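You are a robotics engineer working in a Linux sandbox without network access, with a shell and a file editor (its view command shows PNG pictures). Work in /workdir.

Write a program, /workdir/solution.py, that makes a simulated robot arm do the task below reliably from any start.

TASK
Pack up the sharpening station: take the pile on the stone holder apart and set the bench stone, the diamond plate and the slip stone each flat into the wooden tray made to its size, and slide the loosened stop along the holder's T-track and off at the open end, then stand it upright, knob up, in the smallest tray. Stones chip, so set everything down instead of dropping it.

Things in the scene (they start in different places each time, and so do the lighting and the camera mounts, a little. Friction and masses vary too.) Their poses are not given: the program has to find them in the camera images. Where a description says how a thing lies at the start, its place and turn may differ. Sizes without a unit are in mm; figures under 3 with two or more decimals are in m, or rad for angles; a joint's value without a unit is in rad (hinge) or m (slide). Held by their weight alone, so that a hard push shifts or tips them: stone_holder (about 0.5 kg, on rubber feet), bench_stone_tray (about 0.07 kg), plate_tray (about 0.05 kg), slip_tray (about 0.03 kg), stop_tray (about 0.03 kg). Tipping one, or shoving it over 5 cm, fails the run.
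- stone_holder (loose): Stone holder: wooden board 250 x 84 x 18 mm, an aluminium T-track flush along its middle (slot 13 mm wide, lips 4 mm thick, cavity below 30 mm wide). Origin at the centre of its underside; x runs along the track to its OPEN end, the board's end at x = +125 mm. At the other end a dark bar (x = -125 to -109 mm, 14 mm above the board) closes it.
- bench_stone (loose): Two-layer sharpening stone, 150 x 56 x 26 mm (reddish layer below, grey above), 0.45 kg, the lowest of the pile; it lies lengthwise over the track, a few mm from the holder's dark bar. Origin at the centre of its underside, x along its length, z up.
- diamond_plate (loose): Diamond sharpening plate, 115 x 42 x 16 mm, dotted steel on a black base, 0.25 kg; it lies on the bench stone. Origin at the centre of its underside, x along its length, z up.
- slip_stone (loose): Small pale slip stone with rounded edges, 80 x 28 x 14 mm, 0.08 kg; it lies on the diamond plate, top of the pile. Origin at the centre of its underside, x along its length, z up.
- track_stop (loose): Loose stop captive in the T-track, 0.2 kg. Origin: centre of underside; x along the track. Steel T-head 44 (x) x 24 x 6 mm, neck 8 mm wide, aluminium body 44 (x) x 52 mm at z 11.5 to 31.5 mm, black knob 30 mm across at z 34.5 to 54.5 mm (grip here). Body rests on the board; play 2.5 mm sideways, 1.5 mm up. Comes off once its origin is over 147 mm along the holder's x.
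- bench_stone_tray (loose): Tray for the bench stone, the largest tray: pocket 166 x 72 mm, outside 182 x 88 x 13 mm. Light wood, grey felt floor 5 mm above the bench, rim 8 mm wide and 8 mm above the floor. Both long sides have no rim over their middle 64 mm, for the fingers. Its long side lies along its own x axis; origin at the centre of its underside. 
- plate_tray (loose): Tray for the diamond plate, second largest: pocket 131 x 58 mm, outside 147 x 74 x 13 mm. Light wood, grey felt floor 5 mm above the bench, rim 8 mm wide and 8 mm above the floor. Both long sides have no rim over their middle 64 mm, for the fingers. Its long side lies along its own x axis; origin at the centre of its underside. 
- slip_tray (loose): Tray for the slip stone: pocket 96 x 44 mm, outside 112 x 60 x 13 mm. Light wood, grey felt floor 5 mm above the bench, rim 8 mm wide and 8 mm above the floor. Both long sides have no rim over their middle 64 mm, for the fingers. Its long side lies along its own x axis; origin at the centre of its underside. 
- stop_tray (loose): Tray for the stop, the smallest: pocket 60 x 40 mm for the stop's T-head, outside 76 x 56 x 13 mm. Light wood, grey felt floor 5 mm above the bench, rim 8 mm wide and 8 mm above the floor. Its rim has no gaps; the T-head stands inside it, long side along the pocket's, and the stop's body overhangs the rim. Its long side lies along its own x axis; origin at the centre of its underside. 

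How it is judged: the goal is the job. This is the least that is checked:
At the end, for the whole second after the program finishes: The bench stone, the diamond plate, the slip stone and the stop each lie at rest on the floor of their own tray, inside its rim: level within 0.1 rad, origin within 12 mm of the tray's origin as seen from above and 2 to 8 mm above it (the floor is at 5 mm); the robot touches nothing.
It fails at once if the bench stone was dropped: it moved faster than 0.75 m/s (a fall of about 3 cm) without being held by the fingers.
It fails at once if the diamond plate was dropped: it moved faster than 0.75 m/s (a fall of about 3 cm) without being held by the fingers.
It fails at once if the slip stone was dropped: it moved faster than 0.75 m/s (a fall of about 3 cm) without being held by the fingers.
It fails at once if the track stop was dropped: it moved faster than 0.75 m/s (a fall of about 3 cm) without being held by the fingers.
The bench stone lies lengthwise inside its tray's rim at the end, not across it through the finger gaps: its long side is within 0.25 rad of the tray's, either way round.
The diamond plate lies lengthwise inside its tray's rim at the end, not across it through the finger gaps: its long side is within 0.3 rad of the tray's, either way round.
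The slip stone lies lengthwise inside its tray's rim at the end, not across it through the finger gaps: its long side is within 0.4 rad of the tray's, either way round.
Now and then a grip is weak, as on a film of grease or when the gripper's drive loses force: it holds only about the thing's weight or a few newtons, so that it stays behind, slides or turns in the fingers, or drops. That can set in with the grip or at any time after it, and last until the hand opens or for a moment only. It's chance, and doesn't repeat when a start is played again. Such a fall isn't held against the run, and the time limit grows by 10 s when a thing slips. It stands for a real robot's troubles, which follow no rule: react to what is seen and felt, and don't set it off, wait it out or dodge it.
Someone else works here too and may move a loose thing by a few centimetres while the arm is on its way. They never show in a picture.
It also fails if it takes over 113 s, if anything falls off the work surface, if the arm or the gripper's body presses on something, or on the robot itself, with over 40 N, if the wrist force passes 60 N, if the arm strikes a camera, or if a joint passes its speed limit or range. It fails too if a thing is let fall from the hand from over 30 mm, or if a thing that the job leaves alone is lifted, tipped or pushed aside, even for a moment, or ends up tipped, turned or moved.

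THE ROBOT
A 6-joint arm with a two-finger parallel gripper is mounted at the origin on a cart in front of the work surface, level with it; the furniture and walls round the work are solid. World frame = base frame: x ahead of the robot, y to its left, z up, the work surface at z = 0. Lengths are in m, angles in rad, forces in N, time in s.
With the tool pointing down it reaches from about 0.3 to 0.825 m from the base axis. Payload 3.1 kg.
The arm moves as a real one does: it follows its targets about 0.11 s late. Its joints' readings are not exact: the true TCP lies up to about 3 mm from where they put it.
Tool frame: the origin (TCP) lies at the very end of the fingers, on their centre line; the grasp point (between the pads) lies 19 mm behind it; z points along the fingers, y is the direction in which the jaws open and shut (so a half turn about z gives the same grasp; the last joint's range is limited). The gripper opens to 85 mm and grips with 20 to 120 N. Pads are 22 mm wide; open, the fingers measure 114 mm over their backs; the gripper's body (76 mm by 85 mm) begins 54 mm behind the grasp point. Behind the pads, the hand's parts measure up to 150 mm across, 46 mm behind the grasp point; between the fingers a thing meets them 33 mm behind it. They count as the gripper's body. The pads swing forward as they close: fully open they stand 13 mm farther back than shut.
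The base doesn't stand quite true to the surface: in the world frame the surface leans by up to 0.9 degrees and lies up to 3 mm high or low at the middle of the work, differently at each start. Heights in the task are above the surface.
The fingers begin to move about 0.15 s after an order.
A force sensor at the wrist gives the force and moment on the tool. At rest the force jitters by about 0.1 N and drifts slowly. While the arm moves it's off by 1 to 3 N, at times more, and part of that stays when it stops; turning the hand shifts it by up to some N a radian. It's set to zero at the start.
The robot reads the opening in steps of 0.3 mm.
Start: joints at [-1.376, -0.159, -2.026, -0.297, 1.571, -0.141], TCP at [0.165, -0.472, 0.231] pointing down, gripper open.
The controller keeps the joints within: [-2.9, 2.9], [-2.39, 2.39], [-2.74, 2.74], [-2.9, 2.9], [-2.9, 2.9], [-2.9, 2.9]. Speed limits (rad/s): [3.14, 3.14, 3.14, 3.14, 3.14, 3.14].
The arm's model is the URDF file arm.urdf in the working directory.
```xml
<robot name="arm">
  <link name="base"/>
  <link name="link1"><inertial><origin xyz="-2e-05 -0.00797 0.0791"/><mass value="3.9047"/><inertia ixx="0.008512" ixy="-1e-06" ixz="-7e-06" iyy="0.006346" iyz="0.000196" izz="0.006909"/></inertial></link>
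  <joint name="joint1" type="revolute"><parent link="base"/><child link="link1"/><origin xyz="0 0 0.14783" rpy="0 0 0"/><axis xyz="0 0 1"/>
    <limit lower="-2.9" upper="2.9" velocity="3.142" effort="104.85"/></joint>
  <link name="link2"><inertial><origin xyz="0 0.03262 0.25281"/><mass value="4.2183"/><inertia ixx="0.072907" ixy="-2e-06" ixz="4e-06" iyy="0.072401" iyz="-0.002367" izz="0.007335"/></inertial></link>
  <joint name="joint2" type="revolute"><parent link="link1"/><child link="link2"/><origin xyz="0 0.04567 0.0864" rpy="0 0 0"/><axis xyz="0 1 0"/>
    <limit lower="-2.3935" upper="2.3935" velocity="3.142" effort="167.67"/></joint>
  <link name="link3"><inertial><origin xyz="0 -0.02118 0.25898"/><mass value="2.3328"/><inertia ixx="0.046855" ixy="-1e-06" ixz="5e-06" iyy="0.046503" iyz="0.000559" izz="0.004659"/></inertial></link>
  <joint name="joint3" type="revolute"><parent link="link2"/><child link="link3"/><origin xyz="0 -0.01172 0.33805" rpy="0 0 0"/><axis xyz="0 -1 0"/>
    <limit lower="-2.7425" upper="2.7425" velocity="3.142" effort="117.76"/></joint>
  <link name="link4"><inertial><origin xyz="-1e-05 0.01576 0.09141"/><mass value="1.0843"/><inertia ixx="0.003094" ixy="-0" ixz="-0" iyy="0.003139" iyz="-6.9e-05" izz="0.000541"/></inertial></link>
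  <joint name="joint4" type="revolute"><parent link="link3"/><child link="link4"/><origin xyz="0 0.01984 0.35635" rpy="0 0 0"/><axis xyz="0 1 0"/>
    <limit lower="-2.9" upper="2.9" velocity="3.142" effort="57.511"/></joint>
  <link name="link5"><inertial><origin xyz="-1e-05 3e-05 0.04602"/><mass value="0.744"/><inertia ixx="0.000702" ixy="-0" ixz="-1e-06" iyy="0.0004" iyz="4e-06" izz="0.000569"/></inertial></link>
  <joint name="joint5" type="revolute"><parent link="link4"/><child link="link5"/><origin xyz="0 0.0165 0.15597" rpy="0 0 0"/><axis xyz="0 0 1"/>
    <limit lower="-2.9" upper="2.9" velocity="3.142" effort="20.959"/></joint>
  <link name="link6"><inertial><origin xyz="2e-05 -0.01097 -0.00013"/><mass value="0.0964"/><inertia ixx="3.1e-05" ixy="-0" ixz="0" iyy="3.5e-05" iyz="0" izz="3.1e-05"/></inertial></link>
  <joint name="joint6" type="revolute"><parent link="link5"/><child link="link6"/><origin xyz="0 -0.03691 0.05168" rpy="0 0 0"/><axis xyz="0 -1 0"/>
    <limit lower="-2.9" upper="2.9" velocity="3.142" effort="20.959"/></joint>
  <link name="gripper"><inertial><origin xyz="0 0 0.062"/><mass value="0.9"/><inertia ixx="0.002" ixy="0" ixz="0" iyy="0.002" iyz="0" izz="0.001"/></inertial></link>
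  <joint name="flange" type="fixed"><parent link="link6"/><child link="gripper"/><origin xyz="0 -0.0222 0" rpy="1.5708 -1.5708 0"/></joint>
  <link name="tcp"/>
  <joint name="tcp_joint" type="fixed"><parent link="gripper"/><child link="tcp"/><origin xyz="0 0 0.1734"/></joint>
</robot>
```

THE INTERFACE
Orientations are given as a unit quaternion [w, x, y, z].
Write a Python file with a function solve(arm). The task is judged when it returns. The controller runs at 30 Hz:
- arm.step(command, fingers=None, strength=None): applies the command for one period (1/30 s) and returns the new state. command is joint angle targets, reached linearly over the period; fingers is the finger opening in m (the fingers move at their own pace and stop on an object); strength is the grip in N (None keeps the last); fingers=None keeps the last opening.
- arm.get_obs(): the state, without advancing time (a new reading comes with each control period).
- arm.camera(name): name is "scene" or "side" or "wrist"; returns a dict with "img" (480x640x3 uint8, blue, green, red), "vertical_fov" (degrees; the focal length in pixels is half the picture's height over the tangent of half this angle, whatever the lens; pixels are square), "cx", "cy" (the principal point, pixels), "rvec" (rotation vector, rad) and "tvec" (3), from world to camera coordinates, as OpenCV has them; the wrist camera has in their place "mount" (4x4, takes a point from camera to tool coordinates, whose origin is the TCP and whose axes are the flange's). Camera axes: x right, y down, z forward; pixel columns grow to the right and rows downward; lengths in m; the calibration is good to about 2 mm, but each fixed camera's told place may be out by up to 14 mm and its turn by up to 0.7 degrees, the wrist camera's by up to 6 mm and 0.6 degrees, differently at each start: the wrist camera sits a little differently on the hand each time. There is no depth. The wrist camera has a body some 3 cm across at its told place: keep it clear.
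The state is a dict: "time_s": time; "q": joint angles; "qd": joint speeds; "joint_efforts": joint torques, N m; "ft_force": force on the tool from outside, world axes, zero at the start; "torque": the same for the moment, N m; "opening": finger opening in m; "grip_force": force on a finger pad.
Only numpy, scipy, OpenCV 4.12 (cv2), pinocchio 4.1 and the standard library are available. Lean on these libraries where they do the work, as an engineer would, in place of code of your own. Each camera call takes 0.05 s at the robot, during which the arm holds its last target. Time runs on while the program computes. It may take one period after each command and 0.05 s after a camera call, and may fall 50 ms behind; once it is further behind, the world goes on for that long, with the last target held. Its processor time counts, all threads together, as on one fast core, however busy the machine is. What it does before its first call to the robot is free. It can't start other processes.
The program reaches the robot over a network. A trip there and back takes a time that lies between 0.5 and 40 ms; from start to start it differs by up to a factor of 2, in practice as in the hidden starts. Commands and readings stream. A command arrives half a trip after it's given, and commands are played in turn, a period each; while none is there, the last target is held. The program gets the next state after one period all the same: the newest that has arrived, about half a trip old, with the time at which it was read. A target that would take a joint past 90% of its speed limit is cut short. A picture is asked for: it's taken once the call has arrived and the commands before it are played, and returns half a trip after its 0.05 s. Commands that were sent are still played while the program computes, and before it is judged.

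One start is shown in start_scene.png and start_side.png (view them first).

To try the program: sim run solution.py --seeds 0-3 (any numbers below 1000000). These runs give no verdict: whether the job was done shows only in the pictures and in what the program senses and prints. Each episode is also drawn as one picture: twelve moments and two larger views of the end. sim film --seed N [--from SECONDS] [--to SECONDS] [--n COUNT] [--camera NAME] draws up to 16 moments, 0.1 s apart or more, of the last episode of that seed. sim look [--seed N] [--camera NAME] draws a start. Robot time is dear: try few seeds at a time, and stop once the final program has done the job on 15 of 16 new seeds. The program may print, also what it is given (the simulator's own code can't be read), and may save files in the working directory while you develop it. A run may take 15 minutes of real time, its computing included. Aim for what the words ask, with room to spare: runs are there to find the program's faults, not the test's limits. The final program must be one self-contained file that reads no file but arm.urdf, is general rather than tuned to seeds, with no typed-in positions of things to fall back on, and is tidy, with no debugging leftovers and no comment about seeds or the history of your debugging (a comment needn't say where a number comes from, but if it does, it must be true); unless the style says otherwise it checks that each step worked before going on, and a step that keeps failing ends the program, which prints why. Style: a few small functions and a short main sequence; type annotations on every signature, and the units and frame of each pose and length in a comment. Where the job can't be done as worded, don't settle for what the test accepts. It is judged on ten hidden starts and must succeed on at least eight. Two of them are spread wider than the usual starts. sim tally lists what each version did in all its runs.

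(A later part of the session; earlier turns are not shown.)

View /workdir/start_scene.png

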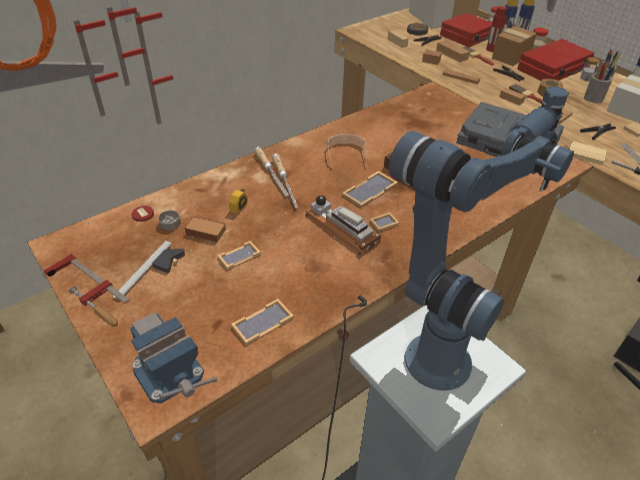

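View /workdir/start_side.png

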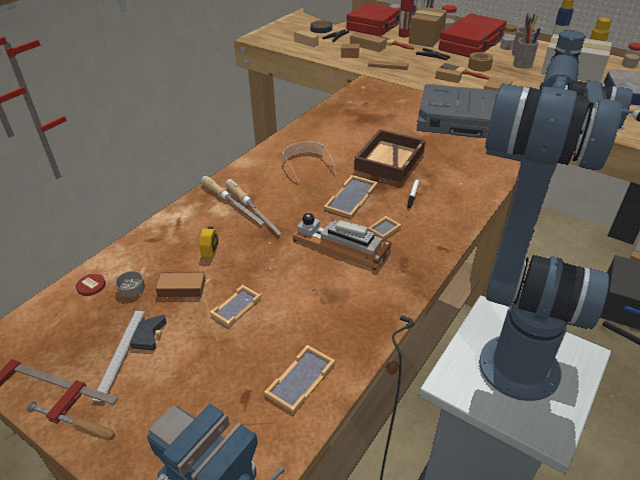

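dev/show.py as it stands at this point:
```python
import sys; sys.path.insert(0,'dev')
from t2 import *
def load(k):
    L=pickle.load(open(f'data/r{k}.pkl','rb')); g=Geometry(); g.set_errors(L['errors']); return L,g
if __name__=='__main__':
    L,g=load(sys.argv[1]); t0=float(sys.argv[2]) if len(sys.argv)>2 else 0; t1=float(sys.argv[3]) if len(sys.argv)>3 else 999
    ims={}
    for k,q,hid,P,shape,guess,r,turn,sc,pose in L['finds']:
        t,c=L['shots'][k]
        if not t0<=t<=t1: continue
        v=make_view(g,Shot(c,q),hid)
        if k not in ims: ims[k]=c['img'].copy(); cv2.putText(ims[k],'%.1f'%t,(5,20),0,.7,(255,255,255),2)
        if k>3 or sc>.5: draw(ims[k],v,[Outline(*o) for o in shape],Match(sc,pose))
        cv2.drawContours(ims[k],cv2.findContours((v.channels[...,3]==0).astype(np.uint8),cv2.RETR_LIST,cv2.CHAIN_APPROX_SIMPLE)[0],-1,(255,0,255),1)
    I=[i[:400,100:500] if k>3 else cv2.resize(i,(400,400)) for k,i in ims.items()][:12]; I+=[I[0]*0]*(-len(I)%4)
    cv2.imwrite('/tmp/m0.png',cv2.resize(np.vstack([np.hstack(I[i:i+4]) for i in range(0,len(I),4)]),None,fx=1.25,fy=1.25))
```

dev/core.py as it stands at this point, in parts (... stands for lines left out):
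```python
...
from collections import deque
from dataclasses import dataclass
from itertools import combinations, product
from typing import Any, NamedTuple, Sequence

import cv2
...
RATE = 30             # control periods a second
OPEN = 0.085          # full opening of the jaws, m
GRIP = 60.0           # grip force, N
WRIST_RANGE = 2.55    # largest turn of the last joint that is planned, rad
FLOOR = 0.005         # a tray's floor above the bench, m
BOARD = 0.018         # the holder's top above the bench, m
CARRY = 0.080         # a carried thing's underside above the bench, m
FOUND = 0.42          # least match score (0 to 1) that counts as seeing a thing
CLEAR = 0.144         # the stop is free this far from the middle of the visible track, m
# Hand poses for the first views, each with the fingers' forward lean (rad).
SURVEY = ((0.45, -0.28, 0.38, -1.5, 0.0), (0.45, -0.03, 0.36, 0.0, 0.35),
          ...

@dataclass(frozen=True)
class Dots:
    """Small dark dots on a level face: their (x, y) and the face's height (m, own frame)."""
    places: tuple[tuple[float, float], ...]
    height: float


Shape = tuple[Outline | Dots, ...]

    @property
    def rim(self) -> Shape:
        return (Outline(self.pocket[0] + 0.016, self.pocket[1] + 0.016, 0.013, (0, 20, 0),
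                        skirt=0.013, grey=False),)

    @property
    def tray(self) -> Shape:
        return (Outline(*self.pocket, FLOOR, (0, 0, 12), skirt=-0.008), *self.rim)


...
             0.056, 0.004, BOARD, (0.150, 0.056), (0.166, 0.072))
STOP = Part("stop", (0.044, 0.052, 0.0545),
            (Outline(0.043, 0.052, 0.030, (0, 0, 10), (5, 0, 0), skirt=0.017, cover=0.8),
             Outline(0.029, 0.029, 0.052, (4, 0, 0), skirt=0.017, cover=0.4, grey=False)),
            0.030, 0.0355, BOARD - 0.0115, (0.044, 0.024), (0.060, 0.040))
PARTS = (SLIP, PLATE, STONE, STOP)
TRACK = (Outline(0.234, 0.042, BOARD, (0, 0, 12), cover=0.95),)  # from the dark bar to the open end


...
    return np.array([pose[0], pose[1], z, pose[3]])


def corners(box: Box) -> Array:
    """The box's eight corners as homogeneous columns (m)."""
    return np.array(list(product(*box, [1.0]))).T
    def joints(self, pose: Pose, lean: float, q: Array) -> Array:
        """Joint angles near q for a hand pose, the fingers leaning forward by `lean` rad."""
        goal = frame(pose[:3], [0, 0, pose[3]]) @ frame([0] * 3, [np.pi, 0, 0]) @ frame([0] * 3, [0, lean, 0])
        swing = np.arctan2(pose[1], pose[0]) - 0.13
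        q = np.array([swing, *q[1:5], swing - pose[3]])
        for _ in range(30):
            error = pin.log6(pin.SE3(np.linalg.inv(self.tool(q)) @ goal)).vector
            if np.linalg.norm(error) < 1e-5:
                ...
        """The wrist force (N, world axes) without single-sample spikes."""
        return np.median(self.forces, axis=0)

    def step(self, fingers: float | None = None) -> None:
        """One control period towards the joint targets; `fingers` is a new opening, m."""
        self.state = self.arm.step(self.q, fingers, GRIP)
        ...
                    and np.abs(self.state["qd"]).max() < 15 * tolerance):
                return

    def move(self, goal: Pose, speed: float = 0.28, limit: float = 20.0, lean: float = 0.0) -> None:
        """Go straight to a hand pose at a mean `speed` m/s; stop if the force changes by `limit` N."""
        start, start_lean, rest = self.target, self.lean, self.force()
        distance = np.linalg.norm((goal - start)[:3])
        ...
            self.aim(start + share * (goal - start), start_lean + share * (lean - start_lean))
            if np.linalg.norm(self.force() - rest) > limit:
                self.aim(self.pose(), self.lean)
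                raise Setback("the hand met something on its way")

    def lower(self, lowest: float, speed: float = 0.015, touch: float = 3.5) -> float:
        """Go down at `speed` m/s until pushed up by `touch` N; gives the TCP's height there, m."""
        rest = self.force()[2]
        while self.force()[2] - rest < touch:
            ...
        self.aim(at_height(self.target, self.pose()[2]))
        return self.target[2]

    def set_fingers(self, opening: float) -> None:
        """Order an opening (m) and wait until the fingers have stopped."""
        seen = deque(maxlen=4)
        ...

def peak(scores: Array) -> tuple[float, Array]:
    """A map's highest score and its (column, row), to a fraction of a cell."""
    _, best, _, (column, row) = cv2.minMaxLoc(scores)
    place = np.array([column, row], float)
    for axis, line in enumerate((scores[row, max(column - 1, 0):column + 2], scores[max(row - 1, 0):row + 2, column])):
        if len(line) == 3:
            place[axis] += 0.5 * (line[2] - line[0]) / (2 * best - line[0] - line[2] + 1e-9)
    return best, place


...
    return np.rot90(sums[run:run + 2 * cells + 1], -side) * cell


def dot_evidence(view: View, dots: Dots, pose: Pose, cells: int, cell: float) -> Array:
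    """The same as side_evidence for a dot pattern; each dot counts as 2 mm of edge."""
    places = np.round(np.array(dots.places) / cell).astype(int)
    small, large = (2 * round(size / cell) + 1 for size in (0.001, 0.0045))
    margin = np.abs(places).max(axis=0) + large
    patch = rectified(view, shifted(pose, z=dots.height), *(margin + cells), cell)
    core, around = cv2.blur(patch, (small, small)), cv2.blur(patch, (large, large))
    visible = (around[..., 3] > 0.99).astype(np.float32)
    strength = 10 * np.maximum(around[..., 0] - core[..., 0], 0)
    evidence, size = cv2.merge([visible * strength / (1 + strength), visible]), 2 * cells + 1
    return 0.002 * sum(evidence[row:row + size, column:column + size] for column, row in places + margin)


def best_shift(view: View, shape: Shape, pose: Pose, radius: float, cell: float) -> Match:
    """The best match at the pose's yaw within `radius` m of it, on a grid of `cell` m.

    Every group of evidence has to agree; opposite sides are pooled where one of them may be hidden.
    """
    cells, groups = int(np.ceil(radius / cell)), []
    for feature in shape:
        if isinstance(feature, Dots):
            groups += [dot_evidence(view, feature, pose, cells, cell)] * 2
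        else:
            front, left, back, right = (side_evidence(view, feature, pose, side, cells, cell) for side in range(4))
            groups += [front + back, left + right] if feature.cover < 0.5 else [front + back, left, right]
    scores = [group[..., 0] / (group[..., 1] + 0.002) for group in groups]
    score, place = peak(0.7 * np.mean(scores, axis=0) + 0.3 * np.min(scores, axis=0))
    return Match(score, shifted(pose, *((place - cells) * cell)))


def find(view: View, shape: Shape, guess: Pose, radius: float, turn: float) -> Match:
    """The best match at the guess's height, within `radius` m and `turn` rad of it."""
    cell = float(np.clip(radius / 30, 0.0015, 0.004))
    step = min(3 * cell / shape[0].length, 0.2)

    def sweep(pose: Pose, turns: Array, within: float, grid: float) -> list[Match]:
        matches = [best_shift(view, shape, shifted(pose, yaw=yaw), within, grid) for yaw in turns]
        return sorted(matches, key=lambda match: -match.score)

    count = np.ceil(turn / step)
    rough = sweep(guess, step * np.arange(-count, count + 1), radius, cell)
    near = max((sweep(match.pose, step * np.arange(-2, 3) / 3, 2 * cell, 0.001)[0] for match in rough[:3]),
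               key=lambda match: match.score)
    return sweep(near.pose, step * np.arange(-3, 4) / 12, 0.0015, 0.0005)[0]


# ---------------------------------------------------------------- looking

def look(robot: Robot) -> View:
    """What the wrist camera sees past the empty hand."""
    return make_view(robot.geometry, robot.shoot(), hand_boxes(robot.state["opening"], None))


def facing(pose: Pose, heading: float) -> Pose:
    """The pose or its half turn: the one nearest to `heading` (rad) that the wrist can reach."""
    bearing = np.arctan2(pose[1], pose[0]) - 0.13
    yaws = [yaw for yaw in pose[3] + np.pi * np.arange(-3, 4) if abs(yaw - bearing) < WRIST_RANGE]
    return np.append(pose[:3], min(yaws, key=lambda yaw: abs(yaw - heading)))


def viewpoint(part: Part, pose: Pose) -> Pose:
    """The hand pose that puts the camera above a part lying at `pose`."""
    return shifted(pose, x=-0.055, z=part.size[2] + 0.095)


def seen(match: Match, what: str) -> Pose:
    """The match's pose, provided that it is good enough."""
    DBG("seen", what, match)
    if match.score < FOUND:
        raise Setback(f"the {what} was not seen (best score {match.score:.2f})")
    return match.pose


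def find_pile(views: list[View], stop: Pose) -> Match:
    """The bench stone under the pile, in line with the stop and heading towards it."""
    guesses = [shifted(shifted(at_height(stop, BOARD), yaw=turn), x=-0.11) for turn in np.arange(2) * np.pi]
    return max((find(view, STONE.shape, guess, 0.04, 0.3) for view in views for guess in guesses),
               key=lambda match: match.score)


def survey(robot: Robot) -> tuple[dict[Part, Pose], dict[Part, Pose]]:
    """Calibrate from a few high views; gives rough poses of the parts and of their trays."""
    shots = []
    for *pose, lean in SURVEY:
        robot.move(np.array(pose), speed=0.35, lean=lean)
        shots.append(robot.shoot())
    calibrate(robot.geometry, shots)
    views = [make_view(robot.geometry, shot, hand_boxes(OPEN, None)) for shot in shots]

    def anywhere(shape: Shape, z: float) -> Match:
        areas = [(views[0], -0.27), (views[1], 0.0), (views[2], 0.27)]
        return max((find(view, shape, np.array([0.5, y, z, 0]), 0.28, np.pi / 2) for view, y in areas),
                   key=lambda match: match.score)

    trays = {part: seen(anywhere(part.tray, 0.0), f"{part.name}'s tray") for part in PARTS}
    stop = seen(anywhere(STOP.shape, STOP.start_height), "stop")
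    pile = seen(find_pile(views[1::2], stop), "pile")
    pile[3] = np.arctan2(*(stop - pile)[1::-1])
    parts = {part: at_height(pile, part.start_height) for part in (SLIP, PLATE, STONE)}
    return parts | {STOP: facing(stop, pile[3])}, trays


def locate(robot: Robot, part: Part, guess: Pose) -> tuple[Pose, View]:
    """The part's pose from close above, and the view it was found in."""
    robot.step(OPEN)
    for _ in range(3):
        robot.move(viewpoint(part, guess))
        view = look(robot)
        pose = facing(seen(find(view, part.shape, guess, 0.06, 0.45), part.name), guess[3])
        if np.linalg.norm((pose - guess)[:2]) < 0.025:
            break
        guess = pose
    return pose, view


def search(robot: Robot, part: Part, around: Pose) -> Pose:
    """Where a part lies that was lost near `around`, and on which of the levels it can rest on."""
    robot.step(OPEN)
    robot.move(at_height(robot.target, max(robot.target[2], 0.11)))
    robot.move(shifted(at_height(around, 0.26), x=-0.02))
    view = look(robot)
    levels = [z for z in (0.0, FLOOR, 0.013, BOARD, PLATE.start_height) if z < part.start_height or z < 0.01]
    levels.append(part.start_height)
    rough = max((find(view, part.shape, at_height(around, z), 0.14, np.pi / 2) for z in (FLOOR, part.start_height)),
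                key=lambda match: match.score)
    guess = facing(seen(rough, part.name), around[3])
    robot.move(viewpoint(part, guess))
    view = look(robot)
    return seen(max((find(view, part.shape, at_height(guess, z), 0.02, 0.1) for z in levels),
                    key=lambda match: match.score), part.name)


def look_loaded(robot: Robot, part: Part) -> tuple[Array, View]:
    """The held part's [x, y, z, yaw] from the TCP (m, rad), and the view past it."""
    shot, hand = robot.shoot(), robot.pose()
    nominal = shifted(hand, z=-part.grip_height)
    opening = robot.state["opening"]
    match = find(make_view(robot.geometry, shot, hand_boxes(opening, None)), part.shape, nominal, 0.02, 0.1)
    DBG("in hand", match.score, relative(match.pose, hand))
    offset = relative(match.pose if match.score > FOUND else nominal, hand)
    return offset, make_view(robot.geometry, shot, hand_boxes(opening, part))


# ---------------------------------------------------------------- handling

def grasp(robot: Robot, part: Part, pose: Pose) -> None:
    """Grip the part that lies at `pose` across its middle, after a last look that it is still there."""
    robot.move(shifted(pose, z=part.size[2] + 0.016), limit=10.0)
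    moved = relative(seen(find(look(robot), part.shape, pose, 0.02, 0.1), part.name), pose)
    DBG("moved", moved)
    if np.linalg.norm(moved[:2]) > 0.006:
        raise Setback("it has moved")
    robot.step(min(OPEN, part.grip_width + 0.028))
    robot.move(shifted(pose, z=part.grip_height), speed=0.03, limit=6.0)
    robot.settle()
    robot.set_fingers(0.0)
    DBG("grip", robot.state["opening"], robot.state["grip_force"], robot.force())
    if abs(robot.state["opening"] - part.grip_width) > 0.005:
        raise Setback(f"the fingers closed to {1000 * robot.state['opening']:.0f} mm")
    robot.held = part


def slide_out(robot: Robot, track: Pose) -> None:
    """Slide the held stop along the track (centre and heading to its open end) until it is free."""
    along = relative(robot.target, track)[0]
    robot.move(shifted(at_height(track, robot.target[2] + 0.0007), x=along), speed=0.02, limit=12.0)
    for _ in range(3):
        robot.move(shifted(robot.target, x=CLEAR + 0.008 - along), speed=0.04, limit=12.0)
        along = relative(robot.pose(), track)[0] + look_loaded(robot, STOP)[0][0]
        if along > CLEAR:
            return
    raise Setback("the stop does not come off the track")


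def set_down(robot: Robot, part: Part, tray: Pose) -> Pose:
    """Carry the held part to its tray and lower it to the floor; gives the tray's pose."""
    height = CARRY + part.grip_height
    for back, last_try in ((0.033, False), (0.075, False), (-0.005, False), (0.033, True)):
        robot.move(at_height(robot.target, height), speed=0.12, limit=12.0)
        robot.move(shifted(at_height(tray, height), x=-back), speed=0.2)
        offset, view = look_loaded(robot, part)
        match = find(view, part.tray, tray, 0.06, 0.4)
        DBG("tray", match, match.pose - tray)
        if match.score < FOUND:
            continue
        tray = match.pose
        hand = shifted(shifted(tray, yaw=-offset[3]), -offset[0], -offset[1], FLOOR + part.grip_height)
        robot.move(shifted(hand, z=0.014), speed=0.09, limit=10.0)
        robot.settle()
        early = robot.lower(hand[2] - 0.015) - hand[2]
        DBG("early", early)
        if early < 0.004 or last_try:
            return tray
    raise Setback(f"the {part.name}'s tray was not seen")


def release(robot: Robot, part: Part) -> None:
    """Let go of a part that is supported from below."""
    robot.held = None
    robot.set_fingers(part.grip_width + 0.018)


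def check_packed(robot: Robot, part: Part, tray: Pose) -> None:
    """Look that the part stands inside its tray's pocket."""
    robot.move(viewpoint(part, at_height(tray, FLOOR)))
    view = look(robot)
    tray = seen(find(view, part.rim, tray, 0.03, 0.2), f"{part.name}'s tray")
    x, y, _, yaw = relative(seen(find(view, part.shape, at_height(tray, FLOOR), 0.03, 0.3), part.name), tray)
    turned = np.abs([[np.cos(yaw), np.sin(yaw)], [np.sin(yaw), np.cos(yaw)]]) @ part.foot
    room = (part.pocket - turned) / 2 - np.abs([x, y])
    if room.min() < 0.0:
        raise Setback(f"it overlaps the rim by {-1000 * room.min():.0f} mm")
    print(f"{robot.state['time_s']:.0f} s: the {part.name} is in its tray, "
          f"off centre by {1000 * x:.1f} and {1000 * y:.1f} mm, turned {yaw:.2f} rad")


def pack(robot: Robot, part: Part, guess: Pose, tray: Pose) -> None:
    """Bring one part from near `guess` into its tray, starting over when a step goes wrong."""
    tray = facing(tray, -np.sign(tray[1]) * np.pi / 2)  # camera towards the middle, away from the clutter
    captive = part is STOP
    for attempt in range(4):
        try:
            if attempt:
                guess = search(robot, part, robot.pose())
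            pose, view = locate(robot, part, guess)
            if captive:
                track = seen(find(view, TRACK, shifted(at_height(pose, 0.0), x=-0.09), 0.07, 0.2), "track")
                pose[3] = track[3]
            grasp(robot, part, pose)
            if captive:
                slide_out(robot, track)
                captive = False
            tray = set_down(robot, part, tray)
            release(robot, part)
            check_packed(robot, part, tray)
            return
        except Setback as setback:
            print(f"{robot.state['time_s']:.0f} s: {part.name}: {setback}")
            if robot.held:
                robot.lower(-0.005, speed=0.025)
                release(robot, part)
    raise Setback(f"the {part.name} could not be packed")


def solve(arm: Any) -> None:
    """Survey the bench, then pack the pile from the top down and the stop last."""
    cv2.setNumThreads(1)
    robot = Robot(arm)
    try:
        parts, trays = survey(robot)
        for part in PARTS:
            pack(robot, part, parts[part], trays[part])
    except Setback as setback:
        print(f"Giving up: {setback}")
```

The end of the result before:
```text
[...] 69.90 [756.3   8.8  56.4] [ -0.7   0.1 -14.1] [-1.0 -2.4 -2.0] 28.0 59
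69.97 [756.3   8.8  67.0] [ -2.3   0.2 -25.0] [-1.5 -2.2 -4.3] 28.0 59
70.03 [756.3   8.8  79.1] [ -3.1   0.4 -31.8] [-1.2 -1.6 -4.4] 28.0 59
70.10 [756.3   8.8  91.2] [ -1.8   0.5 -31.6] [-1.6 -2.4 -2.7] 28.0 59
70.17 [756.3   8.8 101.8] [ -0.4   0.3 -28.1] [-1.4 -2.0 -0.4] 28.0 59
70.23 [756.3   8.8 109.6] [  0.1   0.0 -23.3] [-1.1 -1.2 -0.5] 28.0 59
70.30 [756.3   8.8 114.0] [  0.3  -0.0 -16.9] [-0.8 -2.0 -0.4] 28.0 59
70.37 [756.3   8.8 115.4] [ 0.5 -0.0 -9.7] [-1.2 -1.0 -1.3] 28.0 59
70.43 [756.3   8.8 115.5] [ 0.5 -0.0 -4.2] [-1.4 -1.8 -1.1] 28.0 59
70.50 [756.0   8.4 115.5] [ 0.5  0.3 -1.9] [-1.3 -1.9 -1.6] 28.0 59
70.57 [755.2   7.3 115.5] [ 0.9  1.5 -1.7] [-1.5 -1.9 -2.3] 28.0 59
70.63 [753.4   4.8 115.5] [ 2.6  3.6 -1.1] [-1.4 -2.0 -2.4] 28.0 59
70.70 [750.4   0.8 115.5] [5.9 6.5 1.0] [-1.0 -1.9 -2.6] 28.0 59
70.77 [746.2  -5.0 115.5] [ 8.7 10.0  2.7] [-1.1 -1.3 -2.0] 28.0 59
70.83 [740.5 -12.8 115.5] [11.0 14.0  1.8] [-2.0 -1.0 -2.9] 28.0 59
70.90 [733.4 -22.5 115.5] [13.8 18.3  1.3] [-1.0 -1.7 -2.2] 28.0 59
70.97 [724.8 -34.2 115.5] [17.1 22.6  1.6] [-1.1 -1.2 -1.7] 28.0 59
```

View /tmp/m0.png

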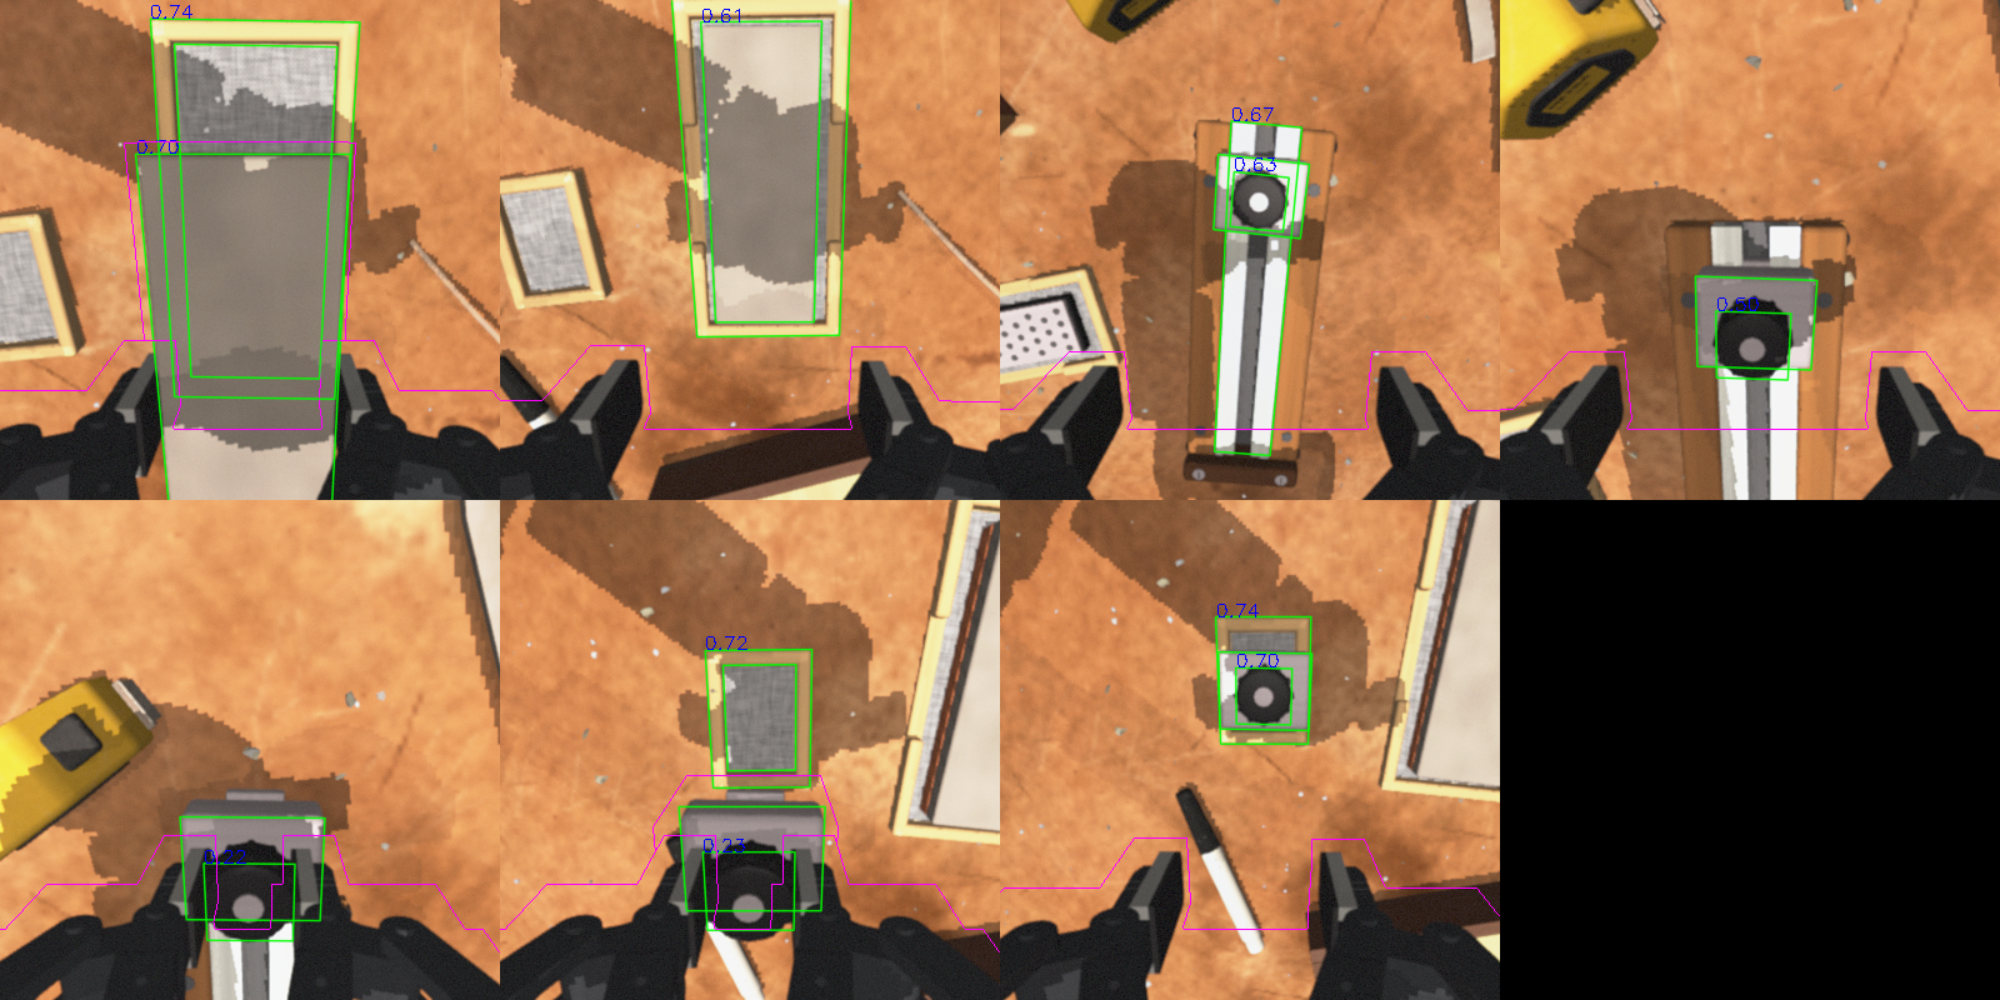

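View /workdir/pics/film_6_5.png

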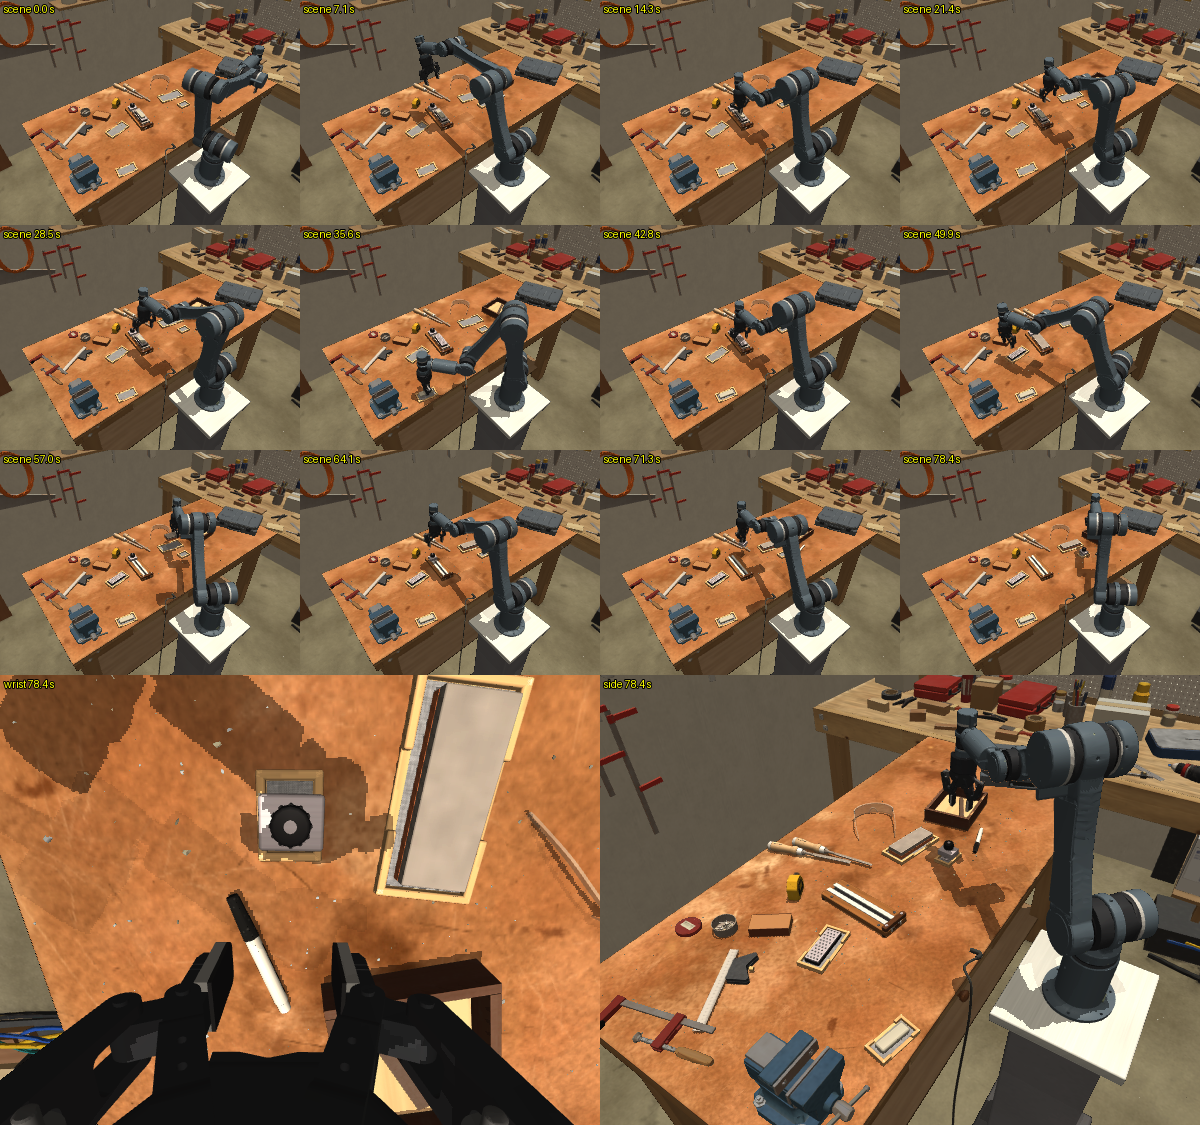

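```bash
cd /workdir; python3 - <<'E'
s=open('dev/core.py').read()
def rep(a,b):
    global s
    assert a in s,a
    s=s.replace(a,b)
rep('''    """Small dark dots on a level face: their (x, y) and the face's height (m, own frame)."""
    places: tuple[tuple[float, float], ...]
    height: float
''','''    """Round dots on a level face: their (x, y), the face's height and their size (m, own frame)."""
    places: tuple[tuple[float, float], ...]
    height: float
    diameter: float
    gain: float  # weighs how much brighter a dot is than its surroundings; negative for dark dots
''')
rep("                   0.016)),","                   0.016, 0.0045, -10)),")
rep("Outline(0.029, 0.029, 0.052, (4, 0, 0), skirt=0.017, cover=0.4, grey=False)","Dots(((0.0, 0.0),), 0.0545, 0.011, 5)")
a=s.index("def dot_evidence");b=s.index("def find(")
s=s[:a]+'''def dot_evidence(view: View, dots: Dots, pose: Pose, cells: int, cell: float) -> Array:
    """The same as side_evidence for a pattern of dots, each counting as an edge round its rim."""
    places = np.round(np.array(dots.places) / cell).astype(int)
    small, large = (2 * round(share * dots.diameter / cell) + 1 for share in (0.33, 0.9))
    margin = np.abs(places).max(axis=0) + large
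    patch = rectified(view, shifted(pose, z=dots.height), *(margin + cells), cell)
    core, around = cv2.blur(patch, (small, small)), cv2.blur(patch, (large, large))
    visible = (core[..., 3] > 0.99).astype(np.float32)
    strength = np.maximum(dots.gain * (core[..., 0] - around[..., 0]), 0)
    evidence, size = cv2.merge([visible * strength / (1 + strength), visible]), 2 * cells + 1
    return np.pi * dots.diameter * sum(evidence[y:y + size, x:x + size] for x, y in places + margin)


def best_shift(view: View, shape: Shape, pose: Pose, radius: float, cell: float) -> Match:
    """The best match at the pose's yaw within `radius` m of it, on a grid of `cell` m.

    Every group of evidence has to agree. The two ends form one group, as one is often out of sight.
    """
    cells, groups = int(np.ceil(radius / cell)), []
    for feature in shape:
        if isinstance(feature, Dots):
            groups += [dot_evidence(view, feature, pose, cells, cell)] * 2
        else:
            front, left, back, right = (side_evidence(view, feature, pose, side, cells, cell) for side in range(4))
            groups += [front + back, left, right]
    scores = [group[..., 0] / (group[..., 1] + 0.002) for group in groups]
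    score, place = peak(0.7 * np.mean(scores, axis=0) + 0.3 * np.min(scores, axis=0))
    return Match(score, shifted(pose, *((place - cells) * cell)))


def best(matches: Iterable[Match]) -> Match:
    """The match with the highest score."""
    return max(matches, key=lambda match: match.score)


def find(view: View, shape: Shape, guess: Pose, radius: float, turn: float) -> Match:
    """The best match at the guess's height, within `radius` m and `turn` rad of it, coarse to fine."""
    cell = float(np.clip(radius / 50, 0.0015, 0.004))
    step = min(3 * cell / shape[0].length, 0.2)

    def sweep(pose: Pose, yaw_step: float, count: int, within: float, grid: float) -> list[Match]:
        return [best_shift(view, shape, shifted(pose, yaw=k * yaw_step), within, grid)
                for k in range(-count, count + 1)]

    rough = sorted(sweep(guess, step, int(np.ceil(turn / step)), radius, cell), key=lambda match: -match.score)
    near = best(match for start in rough[:3] for match in sweep(start.pose, step / 3, 2, 2 * cell, 0.001))
    return best(sweep(near.pose, step / 12, 3, 0.0015, 0.0005))


def seen(match: Match, what: str) -> Pose:
    """The match's pose, provided that it is good enough."""
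    DBG("seen", what, round(match.score, 2), match.pose)
    if match.score < FOUND:
        raise Setback(f"the {what} was not seen (best score {match.score:.2f})")
    return match.pose


# ---------------------------------------------------------------- looking

@dataclass
class Job:
    """Where a part and its tray were last seen. The yaws are those the hand is to take there."""
    part: Part
    pose: Pose
    tray: Pose
    track: Pose | None = None  # while the part is captive: the track's middle, heading to the open end

    def room(self) -> float:
        """The least gap (m) between the part's foot and its tray's rim; negative if they overlap."""
        x, y, _, yaw = relative(self.pose, self.tray)
        footprint = np.abs([[np.cos(yaw), np.sin(yaw)], [np.sin(yaw), np.cos(yaw)]]) @ self.part.foot
        return float(np.min((self.part.pocket - footprint) / 2 - np.abs([x, y])))


def facing(pose: Pose, heading: float) -> Pose:
    """The pose or its half turn: the one nearest to `heading` (rad) that the wrist can reach."""
    yaws = [yaw for yaw in pose[3] + np.pi * np.arange(-3, 4) if abs(yaw - swing(pose)) < WRIST_RANGE]
    return np.append(pose[:3], min(yaws, key=lambda yaw: abs(yaw - heading)))


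def survey(robot: Robot) -> list[Job]:
    """Calibrate from a few high views and find everything roughly; the jobs are in working order."""
    shots = []
    for *pose, lean in SURVEY:
        robot.move(np.array(pose), speed=0.35, lean=lean)
        shots.append(robot.shoot())
    calibrate(robot.geometry, shots)
    views = [make_view(robot.geometry, shot, hand_boxes(OPEN, None)) for shot in shots]

    def anywhere(shape: Shape, z: float) -> Match:
        return best(find(view, shape, np.array([0.5, y, z, 0]), 0.3, np.pi / 2)
                    for view, (_, y, *_) in zip(views[:3], SURVEY))

    stop = seen(anywhere(STOP.shape, STOP.start_height), "stop")
    either_side = [shifted(at_height(stop, BOARD), x=x) for x in (-0.11, 0.11)]
    pile = seen(best(find(view, STONE.shape, guess, 0.05, 0.4) for view in views for guess in either_side), "pile")
    pile[3] = np.arctan2(stop[1] - pile[1], stop[0] - pile[0])
    jobs = []
    for part in (SLIP, PLATE, STONE, STOP):
        tray = seen(anywhere(part.tray, 0.0), f"{part.name}'s tray")
        tray = facing(tray, -np.sign(tray[1]) * np.pi / 2)  # camera towards the middle, away from the clutter
        jobs.append(Job(part, facing(at_height(pile, part.start_height), pile[3]), tray))
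    jobs[-1].pose, jobs[-1].track = facing(stop, pile[3]), shifted(at_height(pile, 0.0), x=0.038)
    return jobs


def look(robot: Robot) -> View:
    """What the wrist camera sees past the empty hand."""
    return make_view(robot.geometry, robot.shoot(), hand_boxes(robot.state["opening"], None))


def look_over(robot: Robot, part: Part, pose: Pose) -> View:
    """The view from close above a part that lies at `pose`."""
    robot.move(shifted(pose, x=-0.04, z=part.size[2] + 0.095))
    return look(robot)


def locate(robot: Robot, job: Job) -> None:
    """Find the part, and the track that holds it, exactly; follow it if it has been moved."""
    robot.step(OPEN)
    for _ in range(3):
        guess, view = job.pose, look_over(robot, job.part, job.pose)
        job.pose = facing(seen(find(view, job.part.shape, guess, 0.06, 0.45), job.part.name), guess[3])
        if np.linalg.norm(job.pose[:2] - guess[:2]) < 0.025:
            break
    if job.track is not None:
        job.track = seen(find(view, TRACK, job.track, 0.07, 0.3), "track")
        along, beside, *_ = relative(job.pose, job.track)
        if along > CLEAR or abs(beside) > 0.01:
            job.track = None
        else:
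            job.pose[2:] = STOP.start_height, job.track[3]


def search(robot: Robot, job: Job) -> None:
    """Find a part that was lost near the hand, on whichever level it has come to rest."""
    part, around = job.part, robot.pose()
    robot.step(OPEN)
    robot.move(at_height(robot.target, max(robot.target[2], 0.12)))
    robot.move(at_height(around, 0.26))
    view = look(robot)
    levels = {0.0, FLOOR, RIM, BOARD, min(PLATE.start_height, part.start_height), part.start_height}
    rough = best(find(view, part.shape, at_height(around, z), 0.15, np.pi / 2) for z in {FLOOR, max(levels)})
    guess = facing(seen(rough, part.name), around[3])
    view = look_over(robot, part, guess)
    job.pose = seen(best(find(view, part.shape, at_height(guess, z), 0.03, 0.15) for z in levels), part.name)


def look_loaded(robot: Robot, part: Part) -> tuple[Array, View]:
    """The held part's [x, y, z, yaw] from the TCP (m, rad), and the view past it."""
    shot, hand, opening = robot.shoot(), robot.pose(), robot.state["opening"]
    nominal = shifted(hand, z=-part.grip_height)
    view = make_view(robot.geometry, shot, hand_boxes(opening, None))
    match = best(find(view, part.shape, shifted(nominal, z=-sag), 0.012, 0.05) for sag in (0.0, 0.005, 0.01))
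    DBG("in hand", round(match.score, 2), relative(match.pose, hand), robot.state["grip_force"])
    offset = relative(match.pose if match.score > FOUND else nominal, hand)
    return offset, make_view(robot.geometry, shot, hand_boxes(opening, part))


def sight_tray(robot: Robot, job: Job) -> Array:
    """Carry the part to its tray and find that exactly; gives the part's offset from the TCP (m, rad).

    The part hides much of the tray, so a tray that has been moved is looked for from other places.
    """
    for back, rise in ((0.033, 0.0), (0.075, 0.03), (-0.005, 0.03), (0.033, 0.0), (0.1, 0.12), (0.033, 0.0)):
        robot.move(shifted(job.tray, x=-back, z=CARRY + job.part.grip_height + rise), speed=0.17)
        offset, view = look_loaded(robot, job.part)
        match = find(view, job.part.tray, job.tray, 0.06 + rise / 2, 0.4)
        DBG("tray", round(match.score, 2), match.pose - job.tray)
        if match.score > FOUND:
            job.tray = match.pose
            return offset
    raise Setback(f"the {job.part.name}'s tray was not seen")


def check_packed(robot: Robot, job: Job) -> None:
    """Look that the part stands inside its tray's pocket."""
    part = job.part
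    view = look_over(robot, part, at_height(job.tray, FLOOR))
    job.tray = seen(find(view, part.rim, job.tray, 0.04, 0.2), f"{part.name}'s tray")
    job.pose = seen(find(view, part.shape, at_height(job.tray, FLOOR), 0.03, 0.3), part.name)
    DBG("packed", relative(job.pose, job.tray))
    if job.room() < 0:
        raise Setback(f"it overlaps the rim by {-1000 * job.room():.0f} mm")
    robot.report(f"the {part.name} is in its tray, {1000 * job.room():.0f} mm clear of the rim")


# ---------------------------------------------------------------- handling

def grasp(robot: Robot, part: Part, pose: Pose) -> None:
    """Grip the part that lies at `pose` across its middle, after a last look that it is still there."""
    robot.move(shifted(pose, z=part.size[2] + 0.016), limit=10.0)
    moved = relative(seen(find(look(robot), part.shape, pose, 0.02, 0.1), part.name), pose)
    DBG("moved", moved)
    if np.linalg.norm(moved[:2]) > 0.006:
        raise Setback("it has moved")
    robot.step(min(OPEN, part.grip_width + 0.026))
    robot.move(shifted(pose, z=part.size[2] + 0.002), limit=6.0)
    if robot.lower(pose[2] + part.grip_height, speed=0.02):
        if robot.target[2] > pose[2] + part.size[2] - 0.006:
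            raise Setback("the fingers met something beside it")
        robot.move(shifted(robot.target, z=0.0015))
    robot.settle()
    robot.set_fingers(0.0)
    DBG("grip", robot.state["opening"], robot.state["grip_force"], robot.force())
    if abs(robot.state["opening"] - part.grip_width) > 0.005:
        raise Setback(f"the fingers closed to {1000 * robot.state['opening']:.0f} mm")
    robot.held = part


def rises_freely(robot: Robot) -> bool:
    """Raise the held stop a little; if the holder's weight comes with it, go back down."""
    start, rest = robot.target, robot.force()[2]
    robot.move(shifted(start, z=0.006), speed=0.015)
    robot.settle()
    DBG("weigh", robot.force()[2] - rest)
    if robot.force()[2] > rest - 1.8:
        return True
    robot.move(start, speed=0.015)
    return False


def slide_out(robot: Robot, track: Pose) -> None:
    """Slide the held stop along the track until it is off the open end."""
    along = relative(robot.target, track)[0]
    robot.move(shifted(at_height(track, robot.target[2] + 0.0008), x=along), limit=12.0)  # middle of its play
    for _ in range(3):
        robot.move(shifted(robot.target, x=max(CLEAR + 0.007 - along, 0.01)), speed=0.04, limit=15.0)
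        along = relative(robot.pose(), track)[0] + look_loaded(robot, STOP)[0][0]
        if along > CLEAR and rises_freely(robot):
            return
    raise Setback("it does not come off the track")


def lift(robot: Robot, part: Part) -> None:
    """Raise the held part to carrying height, giving up at once if the grip weakens."""
    height = max(CARRY + part.grip_height, robot.target[2] + 0.015)
    robot.move(at_height(robot.target, height), speed=0.07, limit=12.0, need_grip=True)


def set_down(robot: Robot, job: Job) -> None:
    """Lower the held part onto its tray's floor; if it lands high, lift it and look once more."""
    for last_try in (False, True):
        x, y, z, yaw = sight_tray(robot, job)
        hand = shifted(shifted(job.tray, yaw=-yaw), -x, -y, FLOOR - z)
        robot.move(shifted(hand, z=0.015), speed=0.08, limit=10.0)
        robot.settle()
        if not robot.lower(hand[2] - 0.02):
            raise Setback("the tray's floor was not felt")
        DBG("early", robot.target[2] - hand[2])
        if robot.target[2] < hand[2] + 0.005 or last_try or not robot.grip_is_firm():
            return
        lift(robot, job.part)


def release(robot: Robot, part: Part) -> None:
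    """Let go of a part that is supported from below."""
    robot.held = None
    robot.set_fingers(part.grip_width + 0.018)


def put_aside(robot: Robot, part: Part) -> None:
    """After a setback, stand a part that is still in the hand on whatever is under it."""
    if robot.held:
        robot.held = None
        robot.aim(robot.pose())
        robot.lower(0.002, speed=0.025)
        release(robot, part)


def transfer(robot: Robot, job: Job) -> None:
    """Take the part from where it lies and leave it in its tray."""
    locate(robot, job)
    grasp(robot, job.part, job.pose)
    if job.track is not None:
        slide_out(robot, job.track)
        job.track = None
    lift(robot, job.part)
    set_down(robot, job)
    release(robot, job.part)


def pack(robot: Robot, job: Job) -> None:
    """Pack one part, finding it anew and starting over whenever a step goes wrong."""
    for attempt in range(ATTEMPTS):
        try:
            if attempt:
                search(robot, job)
            if job.room() < 0:
                transfer(robot, job)
            check_packed(robot, job)
            return
        except Setback as setback:
            robot.report(f"{job.part.name}: {setback}")
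            put_aside(robot, job.part)
    raise Setback(f"the {job.part.name} was not packed in {ATTEMPTS} attempts")


def solve(arm: Any) -> None:
    """Survey the bench, then pack the pile from the top down, and the stop last."""
    cv2.setNumThreads(1)
    robot = Robot(arm)
    try:
        for job in survey(robot):
            pack(robot, job)
    except Setback as setback:
        robot.report(f"giving up: {setback}")
'''
rep("Any, NamedTuple","Any, Iterable, NamedTuple")
rep("PARTS = (SLIP, PLATE, STONE, STOP)\n","")
rep("self.pocket[1] + 0.016, 0.013, (0, 20, 0),\n                        skirt=0.013, grey=False),)","self.pocket[1] + 0.016, RIM, (0, 20, 0), skirt=RIM, grey=False),)")
rep("skirt=-0.008","skirt=FLOOR - RIM")
rep("BOARD = 0.018 ","RIM = 0.013           # a tray's rim above the bench, m\nBOARD = 0.018 ")
rep("CLEAR = 0.144 ","ATTEMPTS = 5          # tries at packing one part\nCLEAR = 0.142 ")
rep("""        swing = np.arctan2(pose[1], pose[0]) - 0.13
        q = np.array([swing, *q[1:5], swing - pose[3]])
""","""        q = np.array([swing(pose), *q[1:5], swing(pose) - pose[3]])
""")
rep('''def corners(''','''def swing(pose: Pose) -> float:
    """Roughly the first joint's angle (rad) with the hand at this pose."""
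    return np.arctan2(pose[1], pose[0]) - 0.13


def corners(''')
rep('''    def step(self, fingers''','''    def grip_is_firm(self) -> bool:
        """Whether the pads press with most of the ordered force."""
        return self.state["grip_force"] > 0.6 * GRIP

    def report(self, message: str) -> None:
        """Print a line of progress."""
        print(f"{self.state['time_s']:5.1f} s  {message}")

    def step(self, fingers''')
rep('''limit: float = 20.0, lean: float = 0.0) -> None:
        """Go straight to a hand pose at a mean `speed` m/s; stop if the force changes by `limit` N."""''','''limit: float = 20.0, lean: float = 0.0,
             need_grip: bool = False) -> None:
        """Go straight to a hand pose at a mean `speed` m/s, ending with the given `lean` (rad).

        Stops if the force changes by `limit` N or, with `need_grip`, if the grip weakens.
        """''')
rep('''on its way")
''','''on its way")
            if need_grip and not self.grip_is_firm():
                raise Setback("the grip has weakened")
''')
a=s.index("    def lower(");b=s.index("    def set_fingers")
s=s[:a]+'''    def lower(self, lowest: float, speed: float = 0.012) -> bool:
        """Go down at `speed` m/s to a TCP height of `lowest` m; True if a touch ended it sooner."""
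        rest = self.force()[2]
        while self.target[2] > lowest:
            self.aim(at_height(self.target, max(lowest, self.target[2] - speed / RATE)))
            if self.force()[2] > rest + TOUCH:
                self.aim(at_height(self.target, self.pose()[2]))
                return True
        return False

'''+s[b:]
rep("WRIST_RANGE =","TOUCH = 3.5           # rise in upward force that counts as a touch, N\nWRIST_RANGE =")
rep("    _, best, _, (column","    _, top, _, (column");rep("(2 * best -","(2 * top -");rep("return best, place","return top, place")
open('dev/core.py','w').write(s)
E
cat > dev/t4.py <<'E'
import sys; sys.path.insert(0,'dev')
from show import *
for r in (3,4):
    L,g=load(r)
    for k,q,hid,P,shape,guess,rad,turn,sc,pose in L['finds']:
        if shape and shape[0][1]==.052:
            v=make_view(g,Shot(L['shots'][k][1],q),hid); m=find(v,STOP.shape,guess,rad,turn)
            print(r,k,rad,round(sc,2),round(m.score,2),m.pose-pose)
            if rad==.02 and turn==.1 and sc<.3:
                for z in (.005,0,-.005,-.01): m=find(v,STOP.shape,shifted(guess,z=z),.012,.05);print('    ',z,m.score,relative(m.pose,guess))
E
python3 dev/t4.py
```

```text
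3 0 0.28 0.62 0.54 [-0.0046 -0.0004  0.      0.2167]
3 1 0.28 0.52 0.56 [ 0.0004 -0.      0.      0.    ]
3 2 0.28 0.27 0.56 [ 0.4429 -0.2047  0.     -2.0167]
3 14 0.06 0.52 0.56 [-0.0007  0.0001  0.      0.032 ]
3 15 0.14 0.59 0.61 [ 0.0001 -0.0001  0.      0.    ]
3 15 0.14 0.58 0.61 [ 0.0001 -0.0001  0.      0.    ]
3 16 0.02 0.55 0.59 [-0.0002  0.0001  0.      0.    ]
3 16 0.02 0.53 0.57 [-0.0006  0.0001  0.      0.0436]
3 16 0.02 0.53 0.56 [-0.0008  0.0001  0.      0.061 ]
3 17 0.06 0.54 0.58 [-0.0001 -0.      0.     -0.0029]
3 18 0.14 0.6 0.62 [ 0.0001 -0.0001  0.     -0.0004]
3 18 0.14 0.6 0.62 [ 0.0001 -0.0001  0.     -0.0004]
3 19 0.02 0.53 0.57 [-0.0002  0.0001  0.      0.    ]
3 19 0.02 0.52 0.55 [-0.0008  0.0001  0.      0.0872]
3 19 0.02 0.51 0.54 [-0.0006 -0.      0.      0.1134]
3 20 0.06 0.53 0.57 [-0.0001  0.      0.     -0.0116]
3 21 0.14 0.61 0.63 [ 0.0001 -0.0001  0.      0.    ]
3 21 0.14 0.6 0.63 [ 0.0001 -0.0001  0.      0.    ]
3 22 0.02 0.54 0.58 [-0.0002  0.0001  0.     -0.0087]
3 22 0.02 0.52 0.56 [-0.0008  0.0001  0.      0.0523]
3 22 0.02 0.51 0.55 [-0.0002  0.0001  0.      0.0174]
3 23 0.06 0.54 0.57 [-0.0001  0.      0.     -0.0029]
4 0 0.28 0.33 0.39 [-0.0091 -0.1634  0.      1.3167]
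4 1 0.28 0.57 0.62 [ 0.0009  0.0001  0.     -0.0833]
4 2 0.28 0.51 0.63 [0.3077 0.2643 0.     0.1833]
4 21 0.06 0.63 0.67 [-0.0002  0.      0.      0.    ]
4 22 0.02 0.5 0.54 [ 0.0026 -0.0003  0.      0.0785]
4 23 0.02 0.22 0.49 [ 0.0038 -0.0009  0.      0.0349]
     0.005 0.44808000326156616 [ 0.0018 -0.0019  0.005   0.061 ]
     0 0.4869794547557831 [ 0.0008 -0.0009  0.      0.0262]
     -0.005 0.42352494597435 [-0.0021  0.0012 -0.005  -0.0872]
     -0.01 0.43307173252105713 [-0.0062  0.0008 -0.01   -0.0087]
4 24 0.02 0.23 0.47 [ 0.001  -0.0014  0.      0.0959]
     0.005 0.35592731833457947 [ 0.0015 -0.0001  0.005  -0.0087]
     0 0.47204241156578064 [-0.0007 -0.0015  0.      0.0959]
     -0.005 0.4577041268348694 [-0.005   0.0001 -0.005  -0.0087]
     -0.01 0.35750940442085266 [-0.0071  0.0005 -0.01    0.    ]
4 25 0.03 0.7 0.73 [-0.0001 -0.0004  0.     -0.0087]
```

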